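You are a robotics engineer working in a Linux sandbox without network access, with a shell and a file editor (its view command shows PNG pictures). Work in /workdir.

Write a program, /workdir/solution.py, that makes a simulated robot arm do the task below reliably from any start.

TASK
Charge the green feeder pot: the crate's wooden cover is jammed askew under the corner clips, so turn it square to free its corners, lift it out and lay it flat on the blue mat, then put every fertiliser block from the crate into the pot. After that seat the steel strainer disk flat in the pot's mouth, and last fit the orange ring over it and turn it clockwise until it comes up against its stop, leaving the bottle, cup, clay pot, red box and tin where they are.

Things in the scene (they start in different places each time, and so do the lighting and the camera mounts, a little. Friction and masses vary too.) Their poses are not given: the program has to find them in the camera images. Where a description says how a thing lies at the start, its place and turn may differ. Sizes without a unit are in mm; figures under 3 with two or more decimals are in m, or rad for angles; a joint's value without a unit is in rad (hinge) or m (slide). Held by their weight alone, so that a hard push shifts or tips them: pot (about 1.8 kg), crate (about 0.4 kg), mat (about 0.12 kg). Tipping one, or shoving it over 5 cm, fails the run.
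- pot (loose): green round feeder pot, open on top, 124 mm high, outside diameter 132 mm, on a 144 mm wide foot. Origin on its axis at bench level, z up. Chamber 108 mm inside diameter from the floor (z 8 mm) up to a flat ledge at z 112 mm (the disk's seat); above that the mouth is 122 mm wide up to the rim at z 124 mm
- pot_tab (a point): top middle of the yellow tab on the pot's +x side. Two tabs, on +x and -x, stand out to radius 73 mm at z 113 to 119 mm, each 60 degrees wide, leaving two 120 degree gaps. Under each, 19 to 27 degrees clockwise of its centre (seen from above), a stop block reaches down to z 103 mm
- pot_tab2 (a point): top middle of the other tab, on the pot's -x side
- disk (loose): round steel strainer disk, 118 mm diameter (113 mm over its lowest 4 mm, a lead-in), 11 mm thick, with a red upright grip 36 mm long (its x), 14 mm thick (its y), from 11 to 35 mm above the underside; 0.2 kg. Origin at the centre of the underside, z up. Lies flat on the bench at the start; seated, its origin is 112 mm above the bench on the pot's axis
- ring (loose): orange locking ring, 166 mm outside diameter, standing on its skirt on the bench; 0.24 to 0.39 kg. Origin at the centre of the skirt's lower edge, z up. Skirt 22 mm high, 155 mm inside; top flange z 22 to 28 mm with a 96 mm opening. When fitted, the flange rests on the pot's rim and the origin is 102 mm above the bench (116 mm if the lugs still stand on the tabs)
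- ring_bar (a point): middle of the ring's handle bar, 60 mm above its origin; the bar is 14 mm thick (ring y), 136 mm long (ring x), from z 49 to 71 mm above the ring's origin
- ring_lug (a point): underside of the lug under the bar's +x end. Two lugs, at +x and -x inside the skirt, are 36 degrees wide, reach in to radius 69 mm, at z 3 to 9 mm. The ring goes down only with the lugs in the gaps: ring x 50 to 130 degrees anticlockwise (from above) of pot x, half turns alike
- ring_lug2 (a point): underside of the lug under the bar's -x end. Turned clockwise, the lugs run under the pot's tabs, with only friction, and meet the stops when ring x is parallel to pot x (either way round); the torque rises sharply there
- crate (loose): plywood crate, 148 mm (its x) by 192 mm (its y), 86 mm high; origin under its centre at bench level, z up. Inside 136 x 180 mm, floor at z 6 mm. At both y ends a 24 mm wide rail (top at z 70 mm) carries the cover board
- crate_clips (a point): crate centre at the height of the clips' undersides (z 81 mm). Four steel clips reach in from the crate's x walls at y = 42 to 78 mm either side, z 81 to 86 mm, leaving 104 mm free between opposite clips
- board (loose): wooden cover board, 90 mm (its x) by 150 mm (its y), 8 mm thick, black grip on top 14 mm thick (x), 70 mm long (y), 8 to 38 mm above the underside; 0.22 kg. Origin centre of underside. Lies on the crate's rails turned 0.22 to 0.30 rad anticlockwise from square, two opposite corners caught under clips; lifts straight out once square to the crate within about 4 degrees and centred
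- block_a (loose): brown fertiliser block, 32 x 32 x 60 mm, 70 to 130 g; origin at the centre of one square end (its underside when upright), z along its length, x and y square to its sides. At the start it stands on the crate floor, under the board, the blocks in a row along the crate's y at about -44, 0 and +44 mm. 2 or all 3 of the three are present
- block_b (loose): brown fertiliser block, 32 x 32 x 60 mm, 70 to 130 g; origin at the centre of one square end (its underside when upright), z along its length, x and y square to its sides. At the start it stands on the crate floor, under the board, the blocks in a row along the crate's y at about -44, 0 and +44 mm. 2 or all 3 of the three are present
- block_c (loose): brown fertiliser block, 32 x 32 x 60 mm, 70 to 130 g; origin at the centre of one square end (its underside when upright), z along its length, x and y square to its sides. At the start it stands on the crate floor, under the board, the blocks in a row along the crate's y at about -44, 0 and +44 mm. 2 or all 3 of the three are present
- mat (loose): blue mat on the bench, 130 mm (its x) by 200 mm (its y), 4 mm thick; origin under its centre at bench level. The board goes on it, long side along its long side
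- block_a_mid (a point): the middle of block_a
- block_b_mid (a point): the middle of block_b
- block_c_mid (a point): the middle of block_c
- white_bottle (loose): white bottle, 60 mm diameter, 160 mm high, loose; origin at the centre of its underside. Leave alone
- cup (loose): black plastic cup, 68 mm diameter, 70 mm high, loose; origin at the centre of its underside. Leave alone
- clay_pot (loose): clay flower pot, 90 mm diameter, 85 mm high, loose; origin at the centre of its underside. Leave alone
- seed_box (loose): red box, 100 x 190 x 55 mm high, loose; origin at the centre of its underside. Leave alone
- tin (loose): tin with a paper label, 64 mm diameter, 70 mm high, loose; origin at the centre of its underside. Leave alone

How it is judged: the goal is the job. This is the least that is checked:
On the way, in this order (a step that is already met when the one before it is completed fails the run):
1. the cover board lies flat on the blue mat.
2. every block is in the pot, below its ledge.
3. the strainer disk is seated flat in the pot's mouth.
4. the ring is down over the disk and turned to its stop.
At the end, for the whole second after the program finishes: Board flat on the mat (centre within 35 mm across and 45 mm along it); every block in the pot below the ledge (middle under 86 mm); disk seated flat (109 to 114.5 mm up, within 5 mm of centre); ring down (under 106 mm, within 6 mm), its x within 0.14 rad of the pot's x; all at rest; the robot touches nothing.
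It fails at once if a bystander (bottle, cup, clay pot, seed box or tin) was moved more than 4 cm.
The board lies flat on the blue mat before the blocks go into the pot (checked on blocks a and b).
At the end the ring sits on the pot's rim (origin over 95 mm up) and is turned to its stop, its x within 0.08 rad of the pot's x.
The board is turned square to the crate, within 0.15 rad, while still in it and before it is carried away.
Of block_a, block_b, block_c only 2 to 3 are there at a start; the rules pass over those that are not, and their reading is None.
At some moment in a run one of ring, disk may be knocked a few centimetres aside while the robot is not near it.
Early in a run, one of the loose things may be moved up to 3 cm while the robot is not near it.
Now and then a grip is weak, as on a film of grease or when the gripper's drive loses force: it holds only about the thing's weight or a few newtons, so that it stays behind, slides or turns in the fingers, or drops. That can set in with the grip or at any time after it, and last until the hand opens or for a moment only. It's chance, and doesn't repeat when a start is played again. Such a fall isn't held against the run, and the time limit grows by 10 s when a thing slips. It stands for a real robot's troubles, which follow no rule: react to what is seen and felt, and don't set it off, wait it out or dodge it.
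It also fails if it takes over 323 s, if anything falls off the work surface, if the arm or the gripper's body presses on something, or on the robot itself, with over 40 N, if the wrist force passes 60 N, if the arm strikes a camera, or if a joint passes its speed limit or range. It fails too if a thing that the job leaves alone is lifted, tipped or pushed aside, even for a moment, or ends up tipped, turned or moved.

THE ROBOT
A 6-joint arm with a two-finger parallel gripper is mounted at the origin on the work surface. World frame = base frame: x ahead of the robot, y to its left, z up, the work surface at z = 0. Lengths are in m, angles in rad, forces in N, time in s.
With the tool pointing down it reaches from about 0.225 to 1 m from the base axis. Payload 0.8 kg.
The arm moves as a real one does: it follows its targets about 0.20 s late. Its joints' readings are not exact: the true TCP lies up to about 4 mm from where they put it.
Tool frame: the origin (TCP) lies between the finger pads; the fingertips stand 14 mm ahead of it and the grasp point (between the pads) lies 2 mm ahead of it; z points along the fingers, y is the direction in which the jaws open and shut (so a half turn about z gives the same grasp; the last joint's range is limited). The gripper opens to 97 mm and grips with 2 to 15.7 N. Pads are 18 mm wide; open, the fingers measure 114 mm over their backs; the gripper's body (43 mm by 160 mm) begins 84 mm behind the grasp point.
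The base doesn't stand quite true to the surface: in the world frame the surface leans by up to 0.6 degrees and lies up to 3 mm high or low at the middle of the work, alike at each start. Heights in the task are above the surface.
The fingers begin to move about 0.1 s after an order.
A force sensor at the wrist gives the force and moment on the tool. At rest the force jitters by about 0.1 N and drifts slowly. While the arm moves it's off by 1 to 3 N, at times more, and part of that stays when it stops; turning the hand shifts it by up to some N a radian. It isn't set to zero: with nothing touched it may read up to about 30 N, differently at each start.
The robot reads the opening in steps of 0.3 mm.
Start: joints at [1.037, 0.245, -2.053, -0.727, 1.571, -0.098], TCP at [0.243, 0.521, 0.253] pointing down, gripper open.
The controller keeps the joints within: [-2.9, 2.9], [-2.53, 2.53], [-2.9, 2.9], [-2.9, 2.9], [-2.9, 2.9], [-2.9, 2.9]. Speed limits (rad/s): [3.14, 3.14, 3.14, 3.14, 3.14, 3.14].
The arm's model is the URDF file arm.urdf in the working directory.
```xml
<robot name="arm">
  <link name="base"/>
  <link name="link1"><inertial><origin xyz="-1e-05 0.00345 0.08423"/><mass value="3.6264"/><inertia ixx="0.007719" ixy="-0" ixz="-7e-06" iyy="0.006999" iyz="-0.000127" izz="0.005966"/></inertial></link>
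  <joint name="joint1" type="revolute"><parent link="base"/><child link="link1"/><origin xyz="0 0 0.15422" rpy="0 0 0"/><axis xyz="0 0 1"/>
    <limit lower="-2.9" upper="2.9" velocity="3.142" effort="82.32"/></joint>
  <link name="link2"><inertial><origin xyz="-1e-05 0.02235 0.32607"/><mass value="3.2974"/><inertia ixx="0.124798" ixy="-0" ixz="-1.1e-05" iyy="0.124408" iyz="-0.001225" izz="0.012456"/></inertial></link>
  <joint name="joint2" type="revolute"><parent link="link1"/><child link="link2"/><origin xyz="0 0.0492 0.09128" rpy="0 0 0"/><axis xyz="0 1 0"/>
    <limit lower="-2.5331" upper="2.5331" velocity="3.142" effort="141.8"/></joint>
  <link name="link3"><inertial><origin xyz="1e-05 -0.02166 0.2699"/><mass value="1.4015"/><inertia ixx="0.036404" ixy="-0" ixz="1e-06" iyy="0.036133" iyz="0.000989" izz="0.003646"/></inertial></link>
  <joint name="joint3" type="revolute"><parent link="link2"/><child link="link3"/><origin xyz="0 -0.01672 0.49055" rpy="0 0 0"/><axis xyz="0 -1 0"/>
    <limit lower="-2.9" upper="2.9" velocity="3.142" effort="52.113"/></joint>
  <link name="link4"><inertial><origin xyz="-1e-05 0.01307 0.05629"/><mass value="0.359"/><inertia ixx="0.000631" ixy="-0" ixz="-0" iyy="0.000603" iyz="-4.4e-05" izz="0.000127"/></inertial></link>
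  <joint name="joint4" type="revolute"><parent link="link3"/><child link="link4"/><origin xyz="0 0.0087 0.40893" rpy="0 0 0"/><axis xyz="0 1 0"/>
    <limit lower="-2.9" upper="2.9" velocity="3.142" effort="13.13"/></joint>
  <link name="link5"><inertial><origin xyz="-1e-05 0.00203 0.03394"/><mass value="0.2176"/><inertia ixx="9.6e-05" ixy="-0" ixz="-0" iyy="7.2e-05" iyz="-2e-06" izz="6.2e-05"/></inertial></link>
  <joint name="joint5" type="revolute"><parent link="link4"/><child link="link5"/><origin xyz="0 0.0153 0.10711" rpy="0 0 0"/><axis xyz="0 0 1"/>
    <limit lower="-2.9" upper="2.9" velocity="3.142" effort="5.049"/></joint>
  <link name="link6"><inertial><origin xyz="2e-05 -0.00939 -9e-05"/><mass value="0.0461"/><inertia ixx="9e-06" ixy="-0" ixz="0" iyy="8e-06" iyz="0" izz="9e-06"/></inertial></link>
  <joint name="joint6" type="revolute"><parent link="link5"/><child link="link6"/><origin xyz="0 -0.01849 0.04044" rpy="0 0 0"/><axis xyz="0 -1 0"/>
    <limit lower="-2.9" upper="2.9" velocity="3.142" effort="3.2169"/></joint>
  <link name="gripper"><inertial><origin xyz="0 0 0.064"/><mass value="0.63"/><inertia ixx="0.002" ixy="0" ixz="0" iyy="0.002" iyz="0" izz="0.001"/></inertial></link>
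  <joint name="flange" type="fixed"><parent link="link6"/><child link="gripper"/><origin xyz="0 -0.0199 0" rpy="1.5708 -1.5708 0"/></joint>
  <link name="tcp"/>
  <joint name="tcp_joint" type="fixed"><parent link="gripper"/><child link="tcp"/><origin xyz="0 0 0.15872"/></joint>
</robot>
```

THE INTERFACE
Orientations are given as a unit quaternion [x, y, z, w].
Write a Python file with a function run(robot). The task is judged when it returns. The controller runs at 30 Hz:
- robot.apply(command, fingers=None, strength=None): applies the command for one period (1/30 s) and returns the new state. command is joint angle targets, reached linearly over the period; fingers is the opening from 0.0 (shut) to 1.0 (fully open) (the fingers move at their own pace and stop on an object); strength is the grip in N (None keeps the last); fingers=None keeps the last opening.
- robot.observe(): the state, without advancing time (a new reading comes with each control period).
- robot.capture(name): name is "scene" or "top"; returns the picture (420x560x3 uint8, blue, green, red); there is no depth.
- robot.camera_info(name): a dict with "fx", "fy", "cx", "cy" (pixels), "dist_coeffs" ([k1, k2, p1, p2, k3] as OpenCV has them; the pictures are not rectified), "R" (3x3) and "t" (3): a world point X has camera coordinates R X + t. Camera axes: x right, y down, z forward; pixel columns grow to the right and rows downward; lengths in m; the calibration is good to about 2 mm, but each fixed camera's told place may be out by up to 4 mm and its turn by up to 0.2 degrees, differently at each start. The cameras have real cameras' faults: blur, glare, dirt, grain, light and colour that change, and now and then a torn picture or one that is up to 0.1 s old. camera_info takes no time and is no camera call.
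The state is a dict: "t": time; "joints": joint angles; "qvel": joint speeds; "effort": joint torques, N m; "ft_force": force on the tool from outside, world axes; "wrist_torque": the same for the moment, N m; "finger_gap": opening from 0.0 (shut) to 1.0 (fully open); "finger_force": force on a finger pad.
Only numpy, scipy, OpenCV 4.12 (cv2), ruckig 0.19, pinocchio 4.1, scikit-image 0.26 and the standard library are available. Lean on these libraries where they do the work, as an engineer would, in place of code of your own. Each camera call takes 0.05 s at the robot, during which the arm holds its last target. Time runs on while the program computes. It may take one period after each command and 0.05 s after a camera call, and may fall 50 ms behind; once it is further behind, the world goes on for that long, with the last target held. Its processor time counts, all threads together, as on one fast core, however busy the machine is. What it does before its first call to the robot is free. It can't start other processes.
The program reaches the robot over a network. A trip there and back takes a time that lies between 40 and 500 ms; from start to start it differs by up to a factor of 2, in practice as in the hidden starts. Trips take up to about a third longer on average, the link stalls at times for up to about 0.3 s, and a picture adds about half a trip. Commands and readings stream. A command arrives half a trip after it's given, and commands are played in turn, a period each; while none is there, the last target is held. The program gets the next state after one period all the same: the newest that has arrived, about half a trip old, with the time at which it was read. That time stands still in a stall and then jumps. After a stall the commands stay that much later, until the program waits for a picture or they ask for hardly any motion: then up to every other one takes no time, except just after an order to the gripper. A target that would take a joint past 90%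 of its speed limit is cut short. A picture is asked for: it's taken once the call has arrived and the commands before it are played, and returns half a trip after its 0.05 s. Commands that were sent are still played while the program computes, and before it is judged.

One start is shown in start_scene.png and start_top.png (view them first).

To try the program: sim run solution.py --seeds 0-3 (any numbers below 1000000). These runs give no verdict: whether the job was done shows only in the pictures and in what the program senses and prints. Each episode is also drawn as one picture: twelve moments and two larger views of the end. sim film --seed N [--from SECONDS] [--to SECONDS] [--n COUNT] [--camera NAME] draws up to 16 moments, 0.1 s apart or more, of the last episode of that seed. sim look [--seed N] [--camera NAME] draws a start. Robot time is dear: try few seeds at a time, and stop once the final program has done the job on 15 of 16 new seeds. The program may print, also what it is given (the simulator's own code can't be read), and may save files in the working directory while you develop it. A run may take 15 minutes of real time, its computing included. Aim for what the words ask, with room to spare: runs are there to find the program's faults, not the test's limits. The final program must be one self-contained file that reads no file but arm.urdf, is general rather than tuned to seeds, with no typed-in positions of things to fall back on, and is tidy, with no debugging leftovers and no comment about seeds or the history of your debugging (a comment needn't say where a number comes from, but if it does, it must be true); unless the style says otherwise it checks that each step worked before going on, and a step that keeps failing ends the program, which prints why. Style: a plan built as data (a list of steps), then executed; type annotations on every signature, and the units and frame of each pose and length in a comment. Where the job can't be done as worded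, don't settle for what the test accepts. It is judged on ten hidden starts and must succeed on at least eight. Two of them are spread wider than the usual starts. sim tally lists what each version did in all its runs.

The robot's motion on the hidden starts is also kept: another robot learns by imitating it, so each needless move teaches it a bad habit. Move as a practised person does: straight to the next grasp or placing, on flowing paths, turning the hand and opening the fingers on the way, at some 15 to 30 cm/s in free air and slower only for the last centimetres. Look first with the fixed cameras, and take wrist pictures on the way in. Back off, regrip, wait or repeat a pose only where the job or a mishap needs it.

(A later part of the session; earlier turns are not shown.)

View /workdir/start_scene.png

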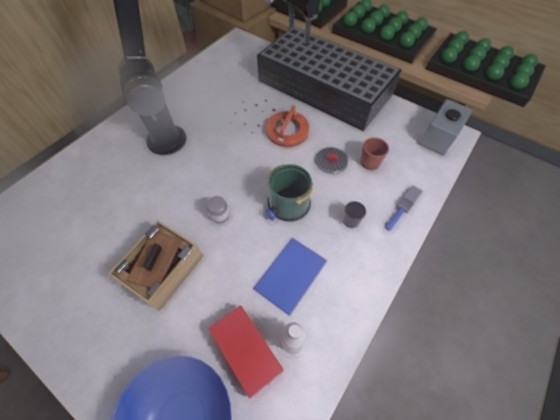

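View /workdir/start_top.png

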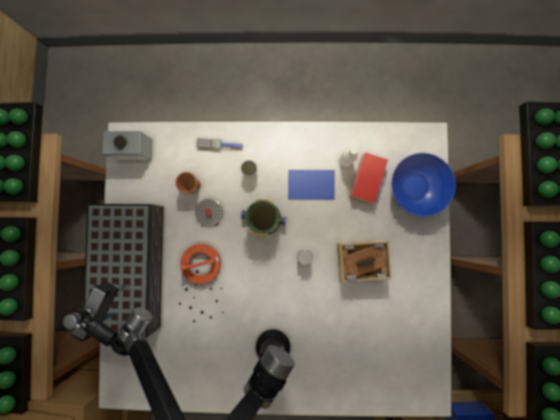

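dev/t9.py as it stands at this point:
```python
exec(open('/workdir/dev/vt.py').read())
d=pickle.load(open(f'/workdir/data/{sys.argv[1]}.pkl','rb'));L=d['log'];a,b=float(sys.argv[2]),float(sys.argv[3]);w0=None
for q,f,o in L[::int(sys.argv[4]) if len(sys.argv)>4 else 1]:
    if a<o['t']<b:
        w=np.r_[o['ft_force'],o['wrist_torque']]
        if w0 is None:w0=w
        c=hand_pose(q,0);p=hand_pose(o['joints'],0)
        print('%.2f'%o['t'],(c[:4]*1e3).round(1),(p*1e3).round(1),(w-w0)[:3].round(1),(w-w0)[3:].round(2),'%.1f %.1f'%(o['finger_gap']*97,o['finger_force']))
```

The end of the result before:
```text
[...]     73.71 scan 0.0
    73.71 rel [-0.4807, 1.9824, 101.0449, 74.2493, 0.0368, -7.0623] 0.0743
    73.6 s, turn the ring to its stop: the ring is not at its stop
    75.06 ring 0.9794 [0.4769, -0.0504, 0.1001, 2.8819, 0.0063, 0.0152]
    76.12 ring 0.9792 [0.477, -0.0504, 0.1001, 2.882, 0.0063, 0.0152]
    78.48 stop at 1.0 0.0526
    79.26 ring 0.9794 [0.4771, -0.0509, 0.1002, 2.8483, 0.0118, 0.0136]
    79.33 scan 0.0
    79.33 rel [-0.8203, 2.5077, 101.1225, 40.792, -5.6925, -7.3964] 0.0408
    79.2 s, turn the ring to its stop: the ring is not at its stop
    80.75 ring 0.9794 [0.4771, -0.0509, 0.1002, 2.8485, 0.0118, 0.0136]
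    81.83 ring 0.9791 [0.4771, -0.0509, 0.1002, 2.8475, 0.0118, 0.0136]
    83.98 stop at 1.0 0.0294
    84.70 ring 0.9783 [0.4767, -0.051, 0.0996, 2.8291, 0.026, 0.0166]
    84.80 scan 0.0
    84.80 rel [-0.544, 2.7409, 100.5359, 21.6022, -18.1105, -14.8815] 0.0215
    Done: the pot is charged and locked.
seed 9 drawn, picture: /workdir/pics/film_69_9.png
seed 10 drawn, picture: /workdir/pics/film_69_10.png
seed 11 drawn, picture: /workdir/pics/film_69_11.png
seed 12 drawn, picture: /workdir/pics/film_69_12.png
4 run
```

```bash
cd /workdir; python dev/t9.py f12 59.0 62.9 2; python dev/t9.py f12 71.0 73.6 3;  python dev/t9.py f12 82.5 84.7 3; python dev/t9.py f10 55.5 60.2 4
```

```text
59.06 [477.2 -47.7 184.1 922.6] [477.2 -47.7 187.5 922.6   5.2   9.2] [0. 0. 0.] [0. 0. 0.] 13.9 15.7
59.13 [477.2 -47.7 183.5 922.6] [477.2 -47.7 186.8 922.6   5.2   9.1] [-0.2  0.1  0.3] [ 0.01 -0.    0.01] 13.9 15.7
59.20 [477.2 -47.7 182.7 922.6] [477.2 -47.7 186.1 922.6   5.2   9.1] [ 0.1 -0.1  0.4] [-0.01  0.01  0.01] 13.9 15.7
59.27 [477.2 -47.7 181.7 922.6] [477.2 -47.7 185.5 922.6   5.2   9.1] [-0.2 -0.1  0.3] [0.02 0.01 0.02] 13.9 15.7
59.33 [477.2 -47.7 180.4 922.6] [477.2 -47.7 184.9 922.6   5.2   9.2] [-0.3 -0.2  0. ] [ 0.01  0.   -0.  ] 13.9 15.7
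59.40 [477.2 -47.7 178.9 922.6] [477.2 -47.7 184.2 922.6   5.2   9.2] [-0.  -0.1  0.7] [ 0.01  0.01 -0.01] 13.9 15.7
59.47 [477.2 -47.7 177.3 922.6] [477.2 -47.7 183.6 922.6   5.2   9.1] [-0.1 -0.1  0.3] [ 0.02  0.02 -0.01] 13.9 15.7
59.53 [477.2 -47.7 175.7 922.6] [477.2 -47.7 182.8 922.6   5.2   9. ] [-0.2 -0.2  0.2] [ 0.02  0.02 -0.  ] 13.9 15.7
59.60 [477.2 -47.7 174.  922.6] [477.2 -47.7 181.8 922.6   5.2   9. ] [-0.4 -0.3  0.3] [0.02 0.01 0.  ] 13.9 15.7
59.67 [477.2 -47.7 172.4 922.6] [477.2 -47.7 180.6 922.6   5.2   9. ] [-0.   0.1  0.3] [0.01 0.01 0.01] 13.9 15.7
59.73 [477.2 -47.7 170.8 922.6] [477.2 -47.7 179.1 922.6   5.2   9.1] [-0.2 -0.2 -0.2] [0. 0. 0.] 13.9 15.7
59.80 [477.2 -47.7 169.6 922.6] [477.2 -47.7 177.5 922.6   5.2   9.2] [0.4 0.  0.5] [ 0.02  0.03 -0.01] 13.9 15.7
59.87 [477.2 -47.7 168.8 922.6] [477.2 -47.7 175.9 922.6   5.3   9.3] [ 0.4  0.5 -0.1] [0.02 0.02 0.  ] 13.9 15.7
59.93 [477.2 -47.7 168.4 922.6] [477.2 -47.7 174.3 922.6   5.3   9.4] [ 0.3  0.3 -0.1] [ 0.01  0.02 -0.01] 13.9 15.7
60.00 [477.2 -47.7 168.3 922.6] [477.2 -47.7 172.7 922.6   5.3   9.5] [-0.2 -0.  -0.2] [-0.01  0.01  0.01] 13.9 15.7
60.06 [477.2 -47.7 168.3 922.6] [477.1 -47.7 171.4 922.6   5.3   9.6] [ 0.  -0.3  0.1] [0.02 0.01 0.02] 13.9 15.7
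60.13 [477.2 -47.7 168.3 922.6] [477.1 -47.7 170.  922.6   5.2   9.8] [ 0.1  0.1 -0.5] [ 0.01  0.01 -0.  ] 13.9 15.7
60.20 [477.2 -47.7 168.3 922.6] [477.1 -47.7 169.1 922.6   5.    9.9] [-0.1 -0.   0.2] [ 0.02  0.   -0.  ] 13.9 15.7
60.27 [477.2 -47.7 168.3 922.4] [477.1 -47.7 168.7 922.6   5.    9.8] [-0.2 -0.1  0.2] [ 0.01 -0.01  0.  ] 13.9 15.7
60.33 [477.2 -47.7 168.3 918.8] [477.1 -47.8 168.5 922.6   4.9   9.6] [-0.1  0.   0.1] [-0.   -0.    0.01] 13.9 15.7
60.38 [477.2 -47.7 168.3 905.1] [477.2 -47.8 168.4 922.6   4.9   9.4] [-0.4  0.   0.2] [ 0.01  0.   -0.01] 13.9 15.7
60.47 [477.2 -47.7 168.3 876. ] [477.2 -47.8 168.4 922.6   4.9   9.3] [-0.4  0.1  0.2] [ 0.    0.01 -0.  ] 13.9 15.7
60.53 [477.2 -47.7 168.3 831.4] [477.2 -47.8 168.4 922.6   4.8   9.2] [-0.5  0.1  0.1] [ 0.01 -0.01 -0.  ] 13.9 15.7
60.59 [477.2 -47.8 168.3 776.7] [477.2 -47.8 168.4 922.6   4.8   9.2] [-0.4  0.1  0.1] [0.   0.01 0.  ] 13.9 15.7
60.66 [477.2 -47.8 168.3 718.6] [477.2 -47.8 168.3 916.    4.8   9.2] [ 0.1  0.  -0.2] [ 0.   -0.    0.01] 13.9 15.7
60.73 [477.3 -47.8 168.3 660.3] [477.2 -47.8 168.3 896.6   4.9   9.2] [-0.2  0.2 -0.4] [0.01 0.01 0.02] 13.9 15.7
60.79 [477.3 -47.8 168.3 602. ] [477.2 -47.8 168.3 872.    4.8   9.2] [-0.4  0.4 -0.3] [0.01 0.02 0.02] 13.9 15.7
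60.87 [477.3 -47.8 168.3 543.7] [477.2 -47.8 168.3 828.1   4.8   9.2] [-0.2 -0.1 -0.4] [0.01 0.02 0.02] 13.9 15.7
60.93 [477.3 -47.9 168.3 485.4] [477.2 -47.8 168.3 780.5   4.8   9.1] [ 0.2  0.5 -0.2] [-0.03  0.02  0.03] 13.9 15.7
60.99 [477.3 -47.9 168.3 427.1] [477.2 -47.8 168.3 734.8   4.8   9.1] [-0.   0.5  0.4] [-0.03  0.02  0.04] 13.9 15.7
61.07 [477.3 -47.9 168.3 368.9] [477.2 -47.8 168.3 672.9   4.8   9. ] [-0.1  0.6  0.1] [-0.02  0.02  0.04] 13.9 15.7
61.13 [477.3 -48.  168.3 310.6] [477.3 -47.8 168.3 616.3   4.8   9. ] [0.1 0.8 0.3] [-0.03  0.04  0.08] 13.9 15.7
61.19 [477.4 -48.  168.3 252.3] [477.3 -47.8 168.3 566.1   4.8   8.9] [ 0.   0.9 -0.3] [-0.02  0.05  0.1 ] 13.9 15.7
61.27 [477.4 -48.  168.3 194. ] [477.3 -47.8 168.3 501.1   4.8   8.8] [-0.3  1.   0.2] [-0.02  0.03  0.12] 13.9 15.7
61.33 [477.4 -48.1 168.3 135.7] [477.3 -47.8 168.3 443.    4.7   8.7] [0.1 1.  0.1] [-0.05  0.05  0.11] 13.9 15.7
61.40 [477.4 -48.1 168.3  77.4] [477.3 -47.8 168.3 384.9   4.7   8.6] [ 0.1  0.7 -0.2] [-0.05  0.05  0.13] 13.9 15.7
61.47 [477.4 -48.1 168.3  19.1] [477.4 -47.8 168.3 326.7   4.7   8.6] [ 0.   1.6 -0.3] [-0.05  0.07  0.16] 13.9 15.7
61.53 [477.4 -48.1 168.3 -39.2] [477.4 -47.8 168.3 268.5   4.7   8.5] [ 0.2  1.  -0.2] [-0.06  0.07  0.16] 13.9 15.7
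61.60 [477.4 -48.2 168.3 -96.5] [477.4 -47.8 168.3 210.3   4.7   8.3] [0.4 0.9 0.4] [-0.06  0.08  0.18] 13.9 15.7
61.67 [ 477.4  -48.2  168.3 -148.3] [477.4 -47.8 168.3 152.1   4.6   8.2] [0.3 1.8 0.1] [-0.05  0.08  0.23] 13.9 15.7
61.73 [ 477.4  -48.2  168.3 -189.2] [477.4 -48.  168.3  93.6   4.6   8.1] [ 0.   1.5 -0.2] [-0.08  0.1   0.24] 13.9 15.7
61.80 [ 477.4  -48.2  168.3 -216.6] [477.5 -48.2 168.3  35.    4.6   8. ] [0.1 1.5 0.5] [-0.05  0.09  0.28] 13.9 15.7
61.86 [ 477.4  -48.2  168.3 -109.9] [477.5 -48.3 168.4 -15.5   4.6   7.9] [1.5 1.5 0. ] [-0.06  0.11  0.26] 13.9 15.7
61.93 [477.5 -48.2 168.4   6. ] [477.5 -48.3 168.4 -77.1   4.5   7.8] [0.3 1.6 0.1] [-0.05  0.1   0.31] 13.9 15.7
62.00 [477.5 -48.2 168.4   6. ] [ 477.5  -48.4  168.4 -125.4    4.5    7.7] [1.2 1.1 0.2] [-0.06  0.12  0.32] 13.9 15.7
62.69 [477.5 -48.2 168.4   6. ] [477.9 -48.5 168.7   4.4   4.1   5.9] [0.9 1.6 3.3] [-0.06  0.12  0.26] 50.0 0.0
62.83 [477.5 -48.2 169.5   6. ] [477.9 -48.5 168.7   5.3   4.1   6. ] [1.  1.6 3.1] [-0.07  0.12  0.26] 50.0 0.0
71.04 [ 477.7  -50.   170.3 -103.2] [ 479.2  -50.3  215.5 -103.6    3.3    5.5] [0. 0. 0.] [0. 0. 0.] 50.0 0.0
71.14 [ 477.7  -49.9  167.8 -103.2] [ 481.7  -50.8  211.8 -103.6    1.9   -0.6] [0.2 0.1 0. ] [-0.01 -0.03 -0.01] 50.0 0.0
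71.24 [ 477.7  -49.9  167.1 -103.2] [ 480.9  -50.6  201.  -103.6    2.5    2. ] [-1.  -0.  -0.6] [-0.   -0.02  0.  ] 50.0 0.0
71.34 [ 477.7  -49.9  167.  -103.2] [ 480.4  -50.5  189.1 -103.6    3.1    4.6] [-0.7 -0.6  0.1] [-0.   -0.04  0.01] 50.0 0.0
71.44 [ 477.7  -49.9  167.  -103.2] [ 480.   -50.4  179.4 -103.6    3.5    6.3] [-0.2 -0.6 -0.3] [-0.01 -0.04  0.01] 50.0 0.0
72.13 [ 477.7  -49.9  167.  -103.4] [ 478.   -49.7  167.4 -103.8    5.3    7.2] [-0.6  0.5  1.3] [0.06 0.08 0.04] 13.9 15.7
72.23 [ 477.7  -49.9  167.  -114.3] [ 478.   -49.7  167.4 -103.8    5.3    7.2] [-0.5  0.4  1.3] [0.06 0.04 0.03] 13.9 15.7
72.33 [ 477.7  -50.   167.  -152.2] [ 478.   -49.7  167.4 -103.8    5.3    7.2] [-0.3  0.1  1.2] [0.05 0.01 0.04] 13.9 15.7
72.43 [ 477.7  -50.   167.  -200.9] [ 478.   -49.7  167.4 -103.7    5.3    7.2] [-0.1  0.7  1.1] [ 0.11 -0.03  0.03] 13.9 15.7
72.53 [ 477.7  -50.   167.  -232.2] [ 478.   -49.9  167.4 -117.3    4.5    7.4] [-0.2 -0.4  1.1] [ 0.08 -0.02  0.08] 13.9 15.7
72.63 [ 477.7  -50.   167.  -248.5] [ 477.9  -50.   167.4 -148.1    4.2    7.4] [ 0.1 -0.3  1.2] [ 0.06 -0.01  0.09] 13.9 15.7
72.73 [ 477.7  -50.   167.  -263.5] [ 477.9  -50.   167.4 -185.     4.2    7.3] [-0.1  0.5  1.5] [ 0.04 -0.01  0.09] 13.9 15.7
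72.83 [ 477.7  -50.   167.  -278.5] [ 478.   -50.   167.4 -215.     4.     7.2] [-0.2  0.2  3.4] [0.08 0.07 0.14] 13.9 15.7
72.92 [ 478.1  -50.   167.4 -223. ] [ 478.2  -50.1  167.4 -233.9    3.8    6.6] [0.1 0.1 4.7] [0.06 0.04 0.17] 13.9 15.7
73.03 [ 478.1  -50.   167.4 -223. ] [ 478.2  -50.1  167.4 -255.4    3.6    6.6] [-0.   0.2  4.5] [0.06 0.02 0.2 ] 13.9 15.7
82.53 [ 478.   -51.7  167.5 -294.1] [ 481.5  -52.5  197.1 -293.5    9.3    2.8] [0. 0. 0.] [0. 0. 0.] 50.0 0.0
82.62 [ 478.   -51.7  166.3 -294.1] [ 481.2  -52.5  186.  -293.7    9.8    5.1] [ 0.7 -0.2 -1.1] [-0.01 -0.    0.01] 50.0 0.0
82.71 [ 478.   -51.7  166.1 -294.1] [ 480.7  -52.3  178.7 -293.9   10.2    6.8] [ 0.1 -0.2 -0.5] [ 0.01 -0.01  0.  ] 50.0 0.0
82.83 [ 478.   -51.7  166.1 -294.1] [ 479.4  -52.   171.5 -294.    11.1   10.4] [ 0.7 -0.3 -0.4] [-0. -0. -0.] 50.0 0.0
82.92 [ 478.   -51.7  166.1 -294.1] [ 478.9  -51.9  168.7 -294.    11.4   11.7] [ 0.3  0.2 -0.1] [-0.02 -0.01  0.02] 50.0 0.0
83.55 [ 478.   -51.7  166.1 -295.4] [ 478.3  -51.4  166.4 -294.    13.3   12.6] [0.2 1.  0.4] [0.04 0.05 0.09] 13.9 15.7
83.64 [ 478.   -51.7  166.1 -303.8] [ 478.3  -51.4  166.4 -294.    13.3   12.5] [0.  1.2 0.6] [0.04 0.06 0.08] 13.9 15.7
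83.75 [ 478.   -51.7  166.1 -320.3] [ 478.3  -51.4  166.4 -294.    13.2   12.6] [0.4 1.8 0.4] [0.15 0.01 0.09] 13.9 15.7
83.85 [ 478.   -51.7  166.1 -338.5] [ 478.3  -51.5  166.4 -295.2   13.1   12.6] [ 0.7  2.1 -0.3] [ 0.18 -0.12  0.14] 13.9 15.7
83.95 [ 478.1  -51.6  166.3 -323.5] [ 478.3  -51.5  166.4 -301.2   13.    12.4] [ 2.2  2.3 -0.4] [ 0.26 -0.32  0.26] 13.9 15.7
84.04 [ 478.3  -51.5  166.4 -297.9] [ 478.4  -51.5  166.5 -313.    13.    12.1] [ 1.9  2.2 -0.6] [ 0.34 -0.28  0.25] 13.9 15.7
55.51 [548.6  17.6 172.9 903.1] [548.6  17.5 180.6 903.1   4.7   8.6] [0. 0. 0.] [0. 0. 0.] 14.2 15.3
55.63 [548.6  17.6 169.8 903.1] [548.6  17.5 177.8 903.1   4.7   8.9] [0.2 0.6 0.1] [-0.02 -0.    0.  ] 14.2 15.3
55.77 [548.6  17.6 168.2 903.1] [548.5  17.5 174.6 903.1   4.7   9. ] [-0.6  0.2  0.3] [-0.   -0.01 -0.01] 14.2 15.3
55.91 [548.6  17.6 167.9 903.1] [548.5  17.5 171.2 903.1   4.7   9.2] [0.  0.4 0.6] [-0.03 -0.02  0.01] 14.2 15.3
56.04 [548.6  17.6 167.9 903.1] [548.5  17.5 169.  903.1   4.7   9.5] [0.1 0.1 0.2] [-0.01  0.    0.  ] 14.2 15.3
56.17 [548.6  17.6 167.9 901.9] [548.5  17.5 168.1 903.1   4.7   9.2] [0.2 0.2 0.3] [-0.02 -0.    0.01] 14.2 15.3
56.31 [548.6  17.5 167.9 873.1] [548.6  17.5 168.1 903.1   4.7   8.9] [0.1 0.2 0.2] [ 0.   -0.01  0.01] 14.2 15.3
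56.44 [548.8  17.3 167.9 785.3] [548.6  17.5 168.  903.1   4.7   8.8] [0.3 0.1 0.2] [-0.02  0.01  0.01] 14.2 15.3
56.57 [549.   17.1 167.9 669.9] [548.6  17.5 168.  885.1   4.7   8.9] [0.3 0.7 0.1] [-0.01  0.01  0.01] 14.2 15.2
56.70 [549.2  16.8 167.9 553.3] [548.6  17.5 167.9 824.8   4.7   9. ] [-0.1  0.1  0.4] [-0.02  0.01 -0.02] 14.2 15.2
56.84 [549.3  16.6 167.9 436.8] [548.6  17.2 167.7 722.    4.7   9.3] [0.1 1.2 0.3] [-0.04  0.05 -0.07] 14.2 15.3
56.98 [549.4  16.3 167.9 320.2] [548.6  16.8 167.6 610.6   4.8   9.5] [0.8 1.  0.3] [-0.02  0.12 -0.1 ] 14.2 15.2
57.11 [549.5  16.  167.9 203.6] [548.6  16.5 167.5 495.5   4.8   9.6] [0.9 1.  0.4] [-0.03  0.16 -0.12] 14.2 15.2
57.24 [549.5  15.7 167.9  87. ] [548.6  16.3 167.5 379.3   4.8   9.6] [0.7 1.6 0.9] [-0.02  0.2  -0.18] 14.2 15.2
57.38 [549.5  15.4 167.9 -29.6] [548.7  16.  167.5 262.8   4.8   9.4] [0.8 1.4 1.1] [ 0.01  0.23 -0.23] 14.2 15.2
57.49 [ 549.5   15.1  167.9 -143. ] [548.7  15.7 167.5 160.8   4.8   9.4] [2.2 1.6 1.4] [ 0.03  0.25 -0.26] 14.2 15.2
57.64 [ 549.5   14.8  167.9 -224.1] [548.7  15.4 167.5  29.7   4.8   9.1] [2.  1.2 1.6] [ 0.02  0.26 -0.31] 14.2 15.2
57.77 [ 549.5   14.8  167.9 -258.4] [548.7  15.1 167.5 -83.7   4.8   9. ] [1.8 1.4 1.1] [ 0.05  0.29 -0.36] 14.2 15.2
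57.91 [ 549.5   14.7  167.9 -278.6] [ 548.8   14.9  167.5 -175.4    4.8    9.1] [1.7 2.  1.2] [ 0.06  0.32 -0.41] 14.2 15.2
58.04 [ 549.5   14.7  167.9 -298.6] [ 548.8   14.7  167.5 -230.9    4.8    9. ] [2.3 1.8 0.5] [ 0.08  0.32 -0.42] 14.2 15.2
58.17 [ 549.4   14.6  167.9 -318.6] [ 548.8   14.7  167.6 -263.6    4.8    8.6] [2.3 2.1 0.4] [ 0.06  0.31 -0.44] 14.2 15.2
58.30 [ 549.4   14.6  167.9 -338.6] [ 548.8   14.7  167.6 -285.     4.7    8.6] [2.7 1.6 0.3] [ 0.08  0.32 -0.42] 14.2 15.2
58.44 [ 549.4   14.5  167.9 -358.6] [ 548.8   14.7  167.6 -305.5    4.8    8.6] [2.4 1.5 0.5] [ 0.08  0.3  -0.44] 14.2 15.2
58.58 [ 549.4   14.4  167.9 -378.6] [ 548.9   14.7  167.6 -325.     4.8    8.5] [2.7 1.9 0.3] [ 0.09  0.29 -0.43] 14.2 15.4
58.70 [ 549.4   14.4  167.9 -398.6] [ 548.8   14.6  167.6 -343.4    4.7    8.6] [1.9 1.9 0.7] [ 0.05  0.39 -0.4 ] 13.9 15.6
58.83 [ 549.3   14.3  167.9 -418.6] [ 548.8   14.6  167.6 -362.2    4.6    8.7] [ 1.8  1.5 -0. ] [ 0.03  0.39 -0.24] 13.9 15.7
58.98 [ 549.3   14.3  167.9 -437.9] [ 548.8   14.7  167.6 -384.4    4.7    8.7] [2.3 1.7 0.3] [ 0.05  0.35 -0.28] 13.9 15.7
59.11 [ 549.3   14.3  167.9 -450.6] [ 548.8   14.7  167.6 -404.5    4.7    8.7] [ 2.9  2.  -0. ] [ 0.07  0.34 -0.29] 13.9 15.7
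59.24 [ 549.3   14.3  167.9 -453.5] [ 548.8   14.4  167.6 -424.7    4.9    8.6] [ 2.7  2.2 -0.2] [ 0.22  0.33 -0.29] 13.9 15.7
59.38 [ 549.3   14.3  167.9 -453.6] [ 548.8   14.3  167.6 -441.     4.9    8.6] [2.8 2.4 0.3] [ 0.17  0.33 -0.3 ] 13.9 15.7
59.50 [ 549.3   14.3  167.9 -453.6] [ 548.8   14.2  167.6 -449.4    4.8    8.6] [ 2.8  2.2 -0.2] [ 0.16  0.35 -0.28] 13.9 15.7
59.64 [ 549.3   14.3  167.9 -453.6] [ 548.9   14.2  167.6 -452.7    4.8    8.5] [ 2.6  2.4 -0.4] [ 0.16  0.39 -0.3 ] 13.9 15.7
```

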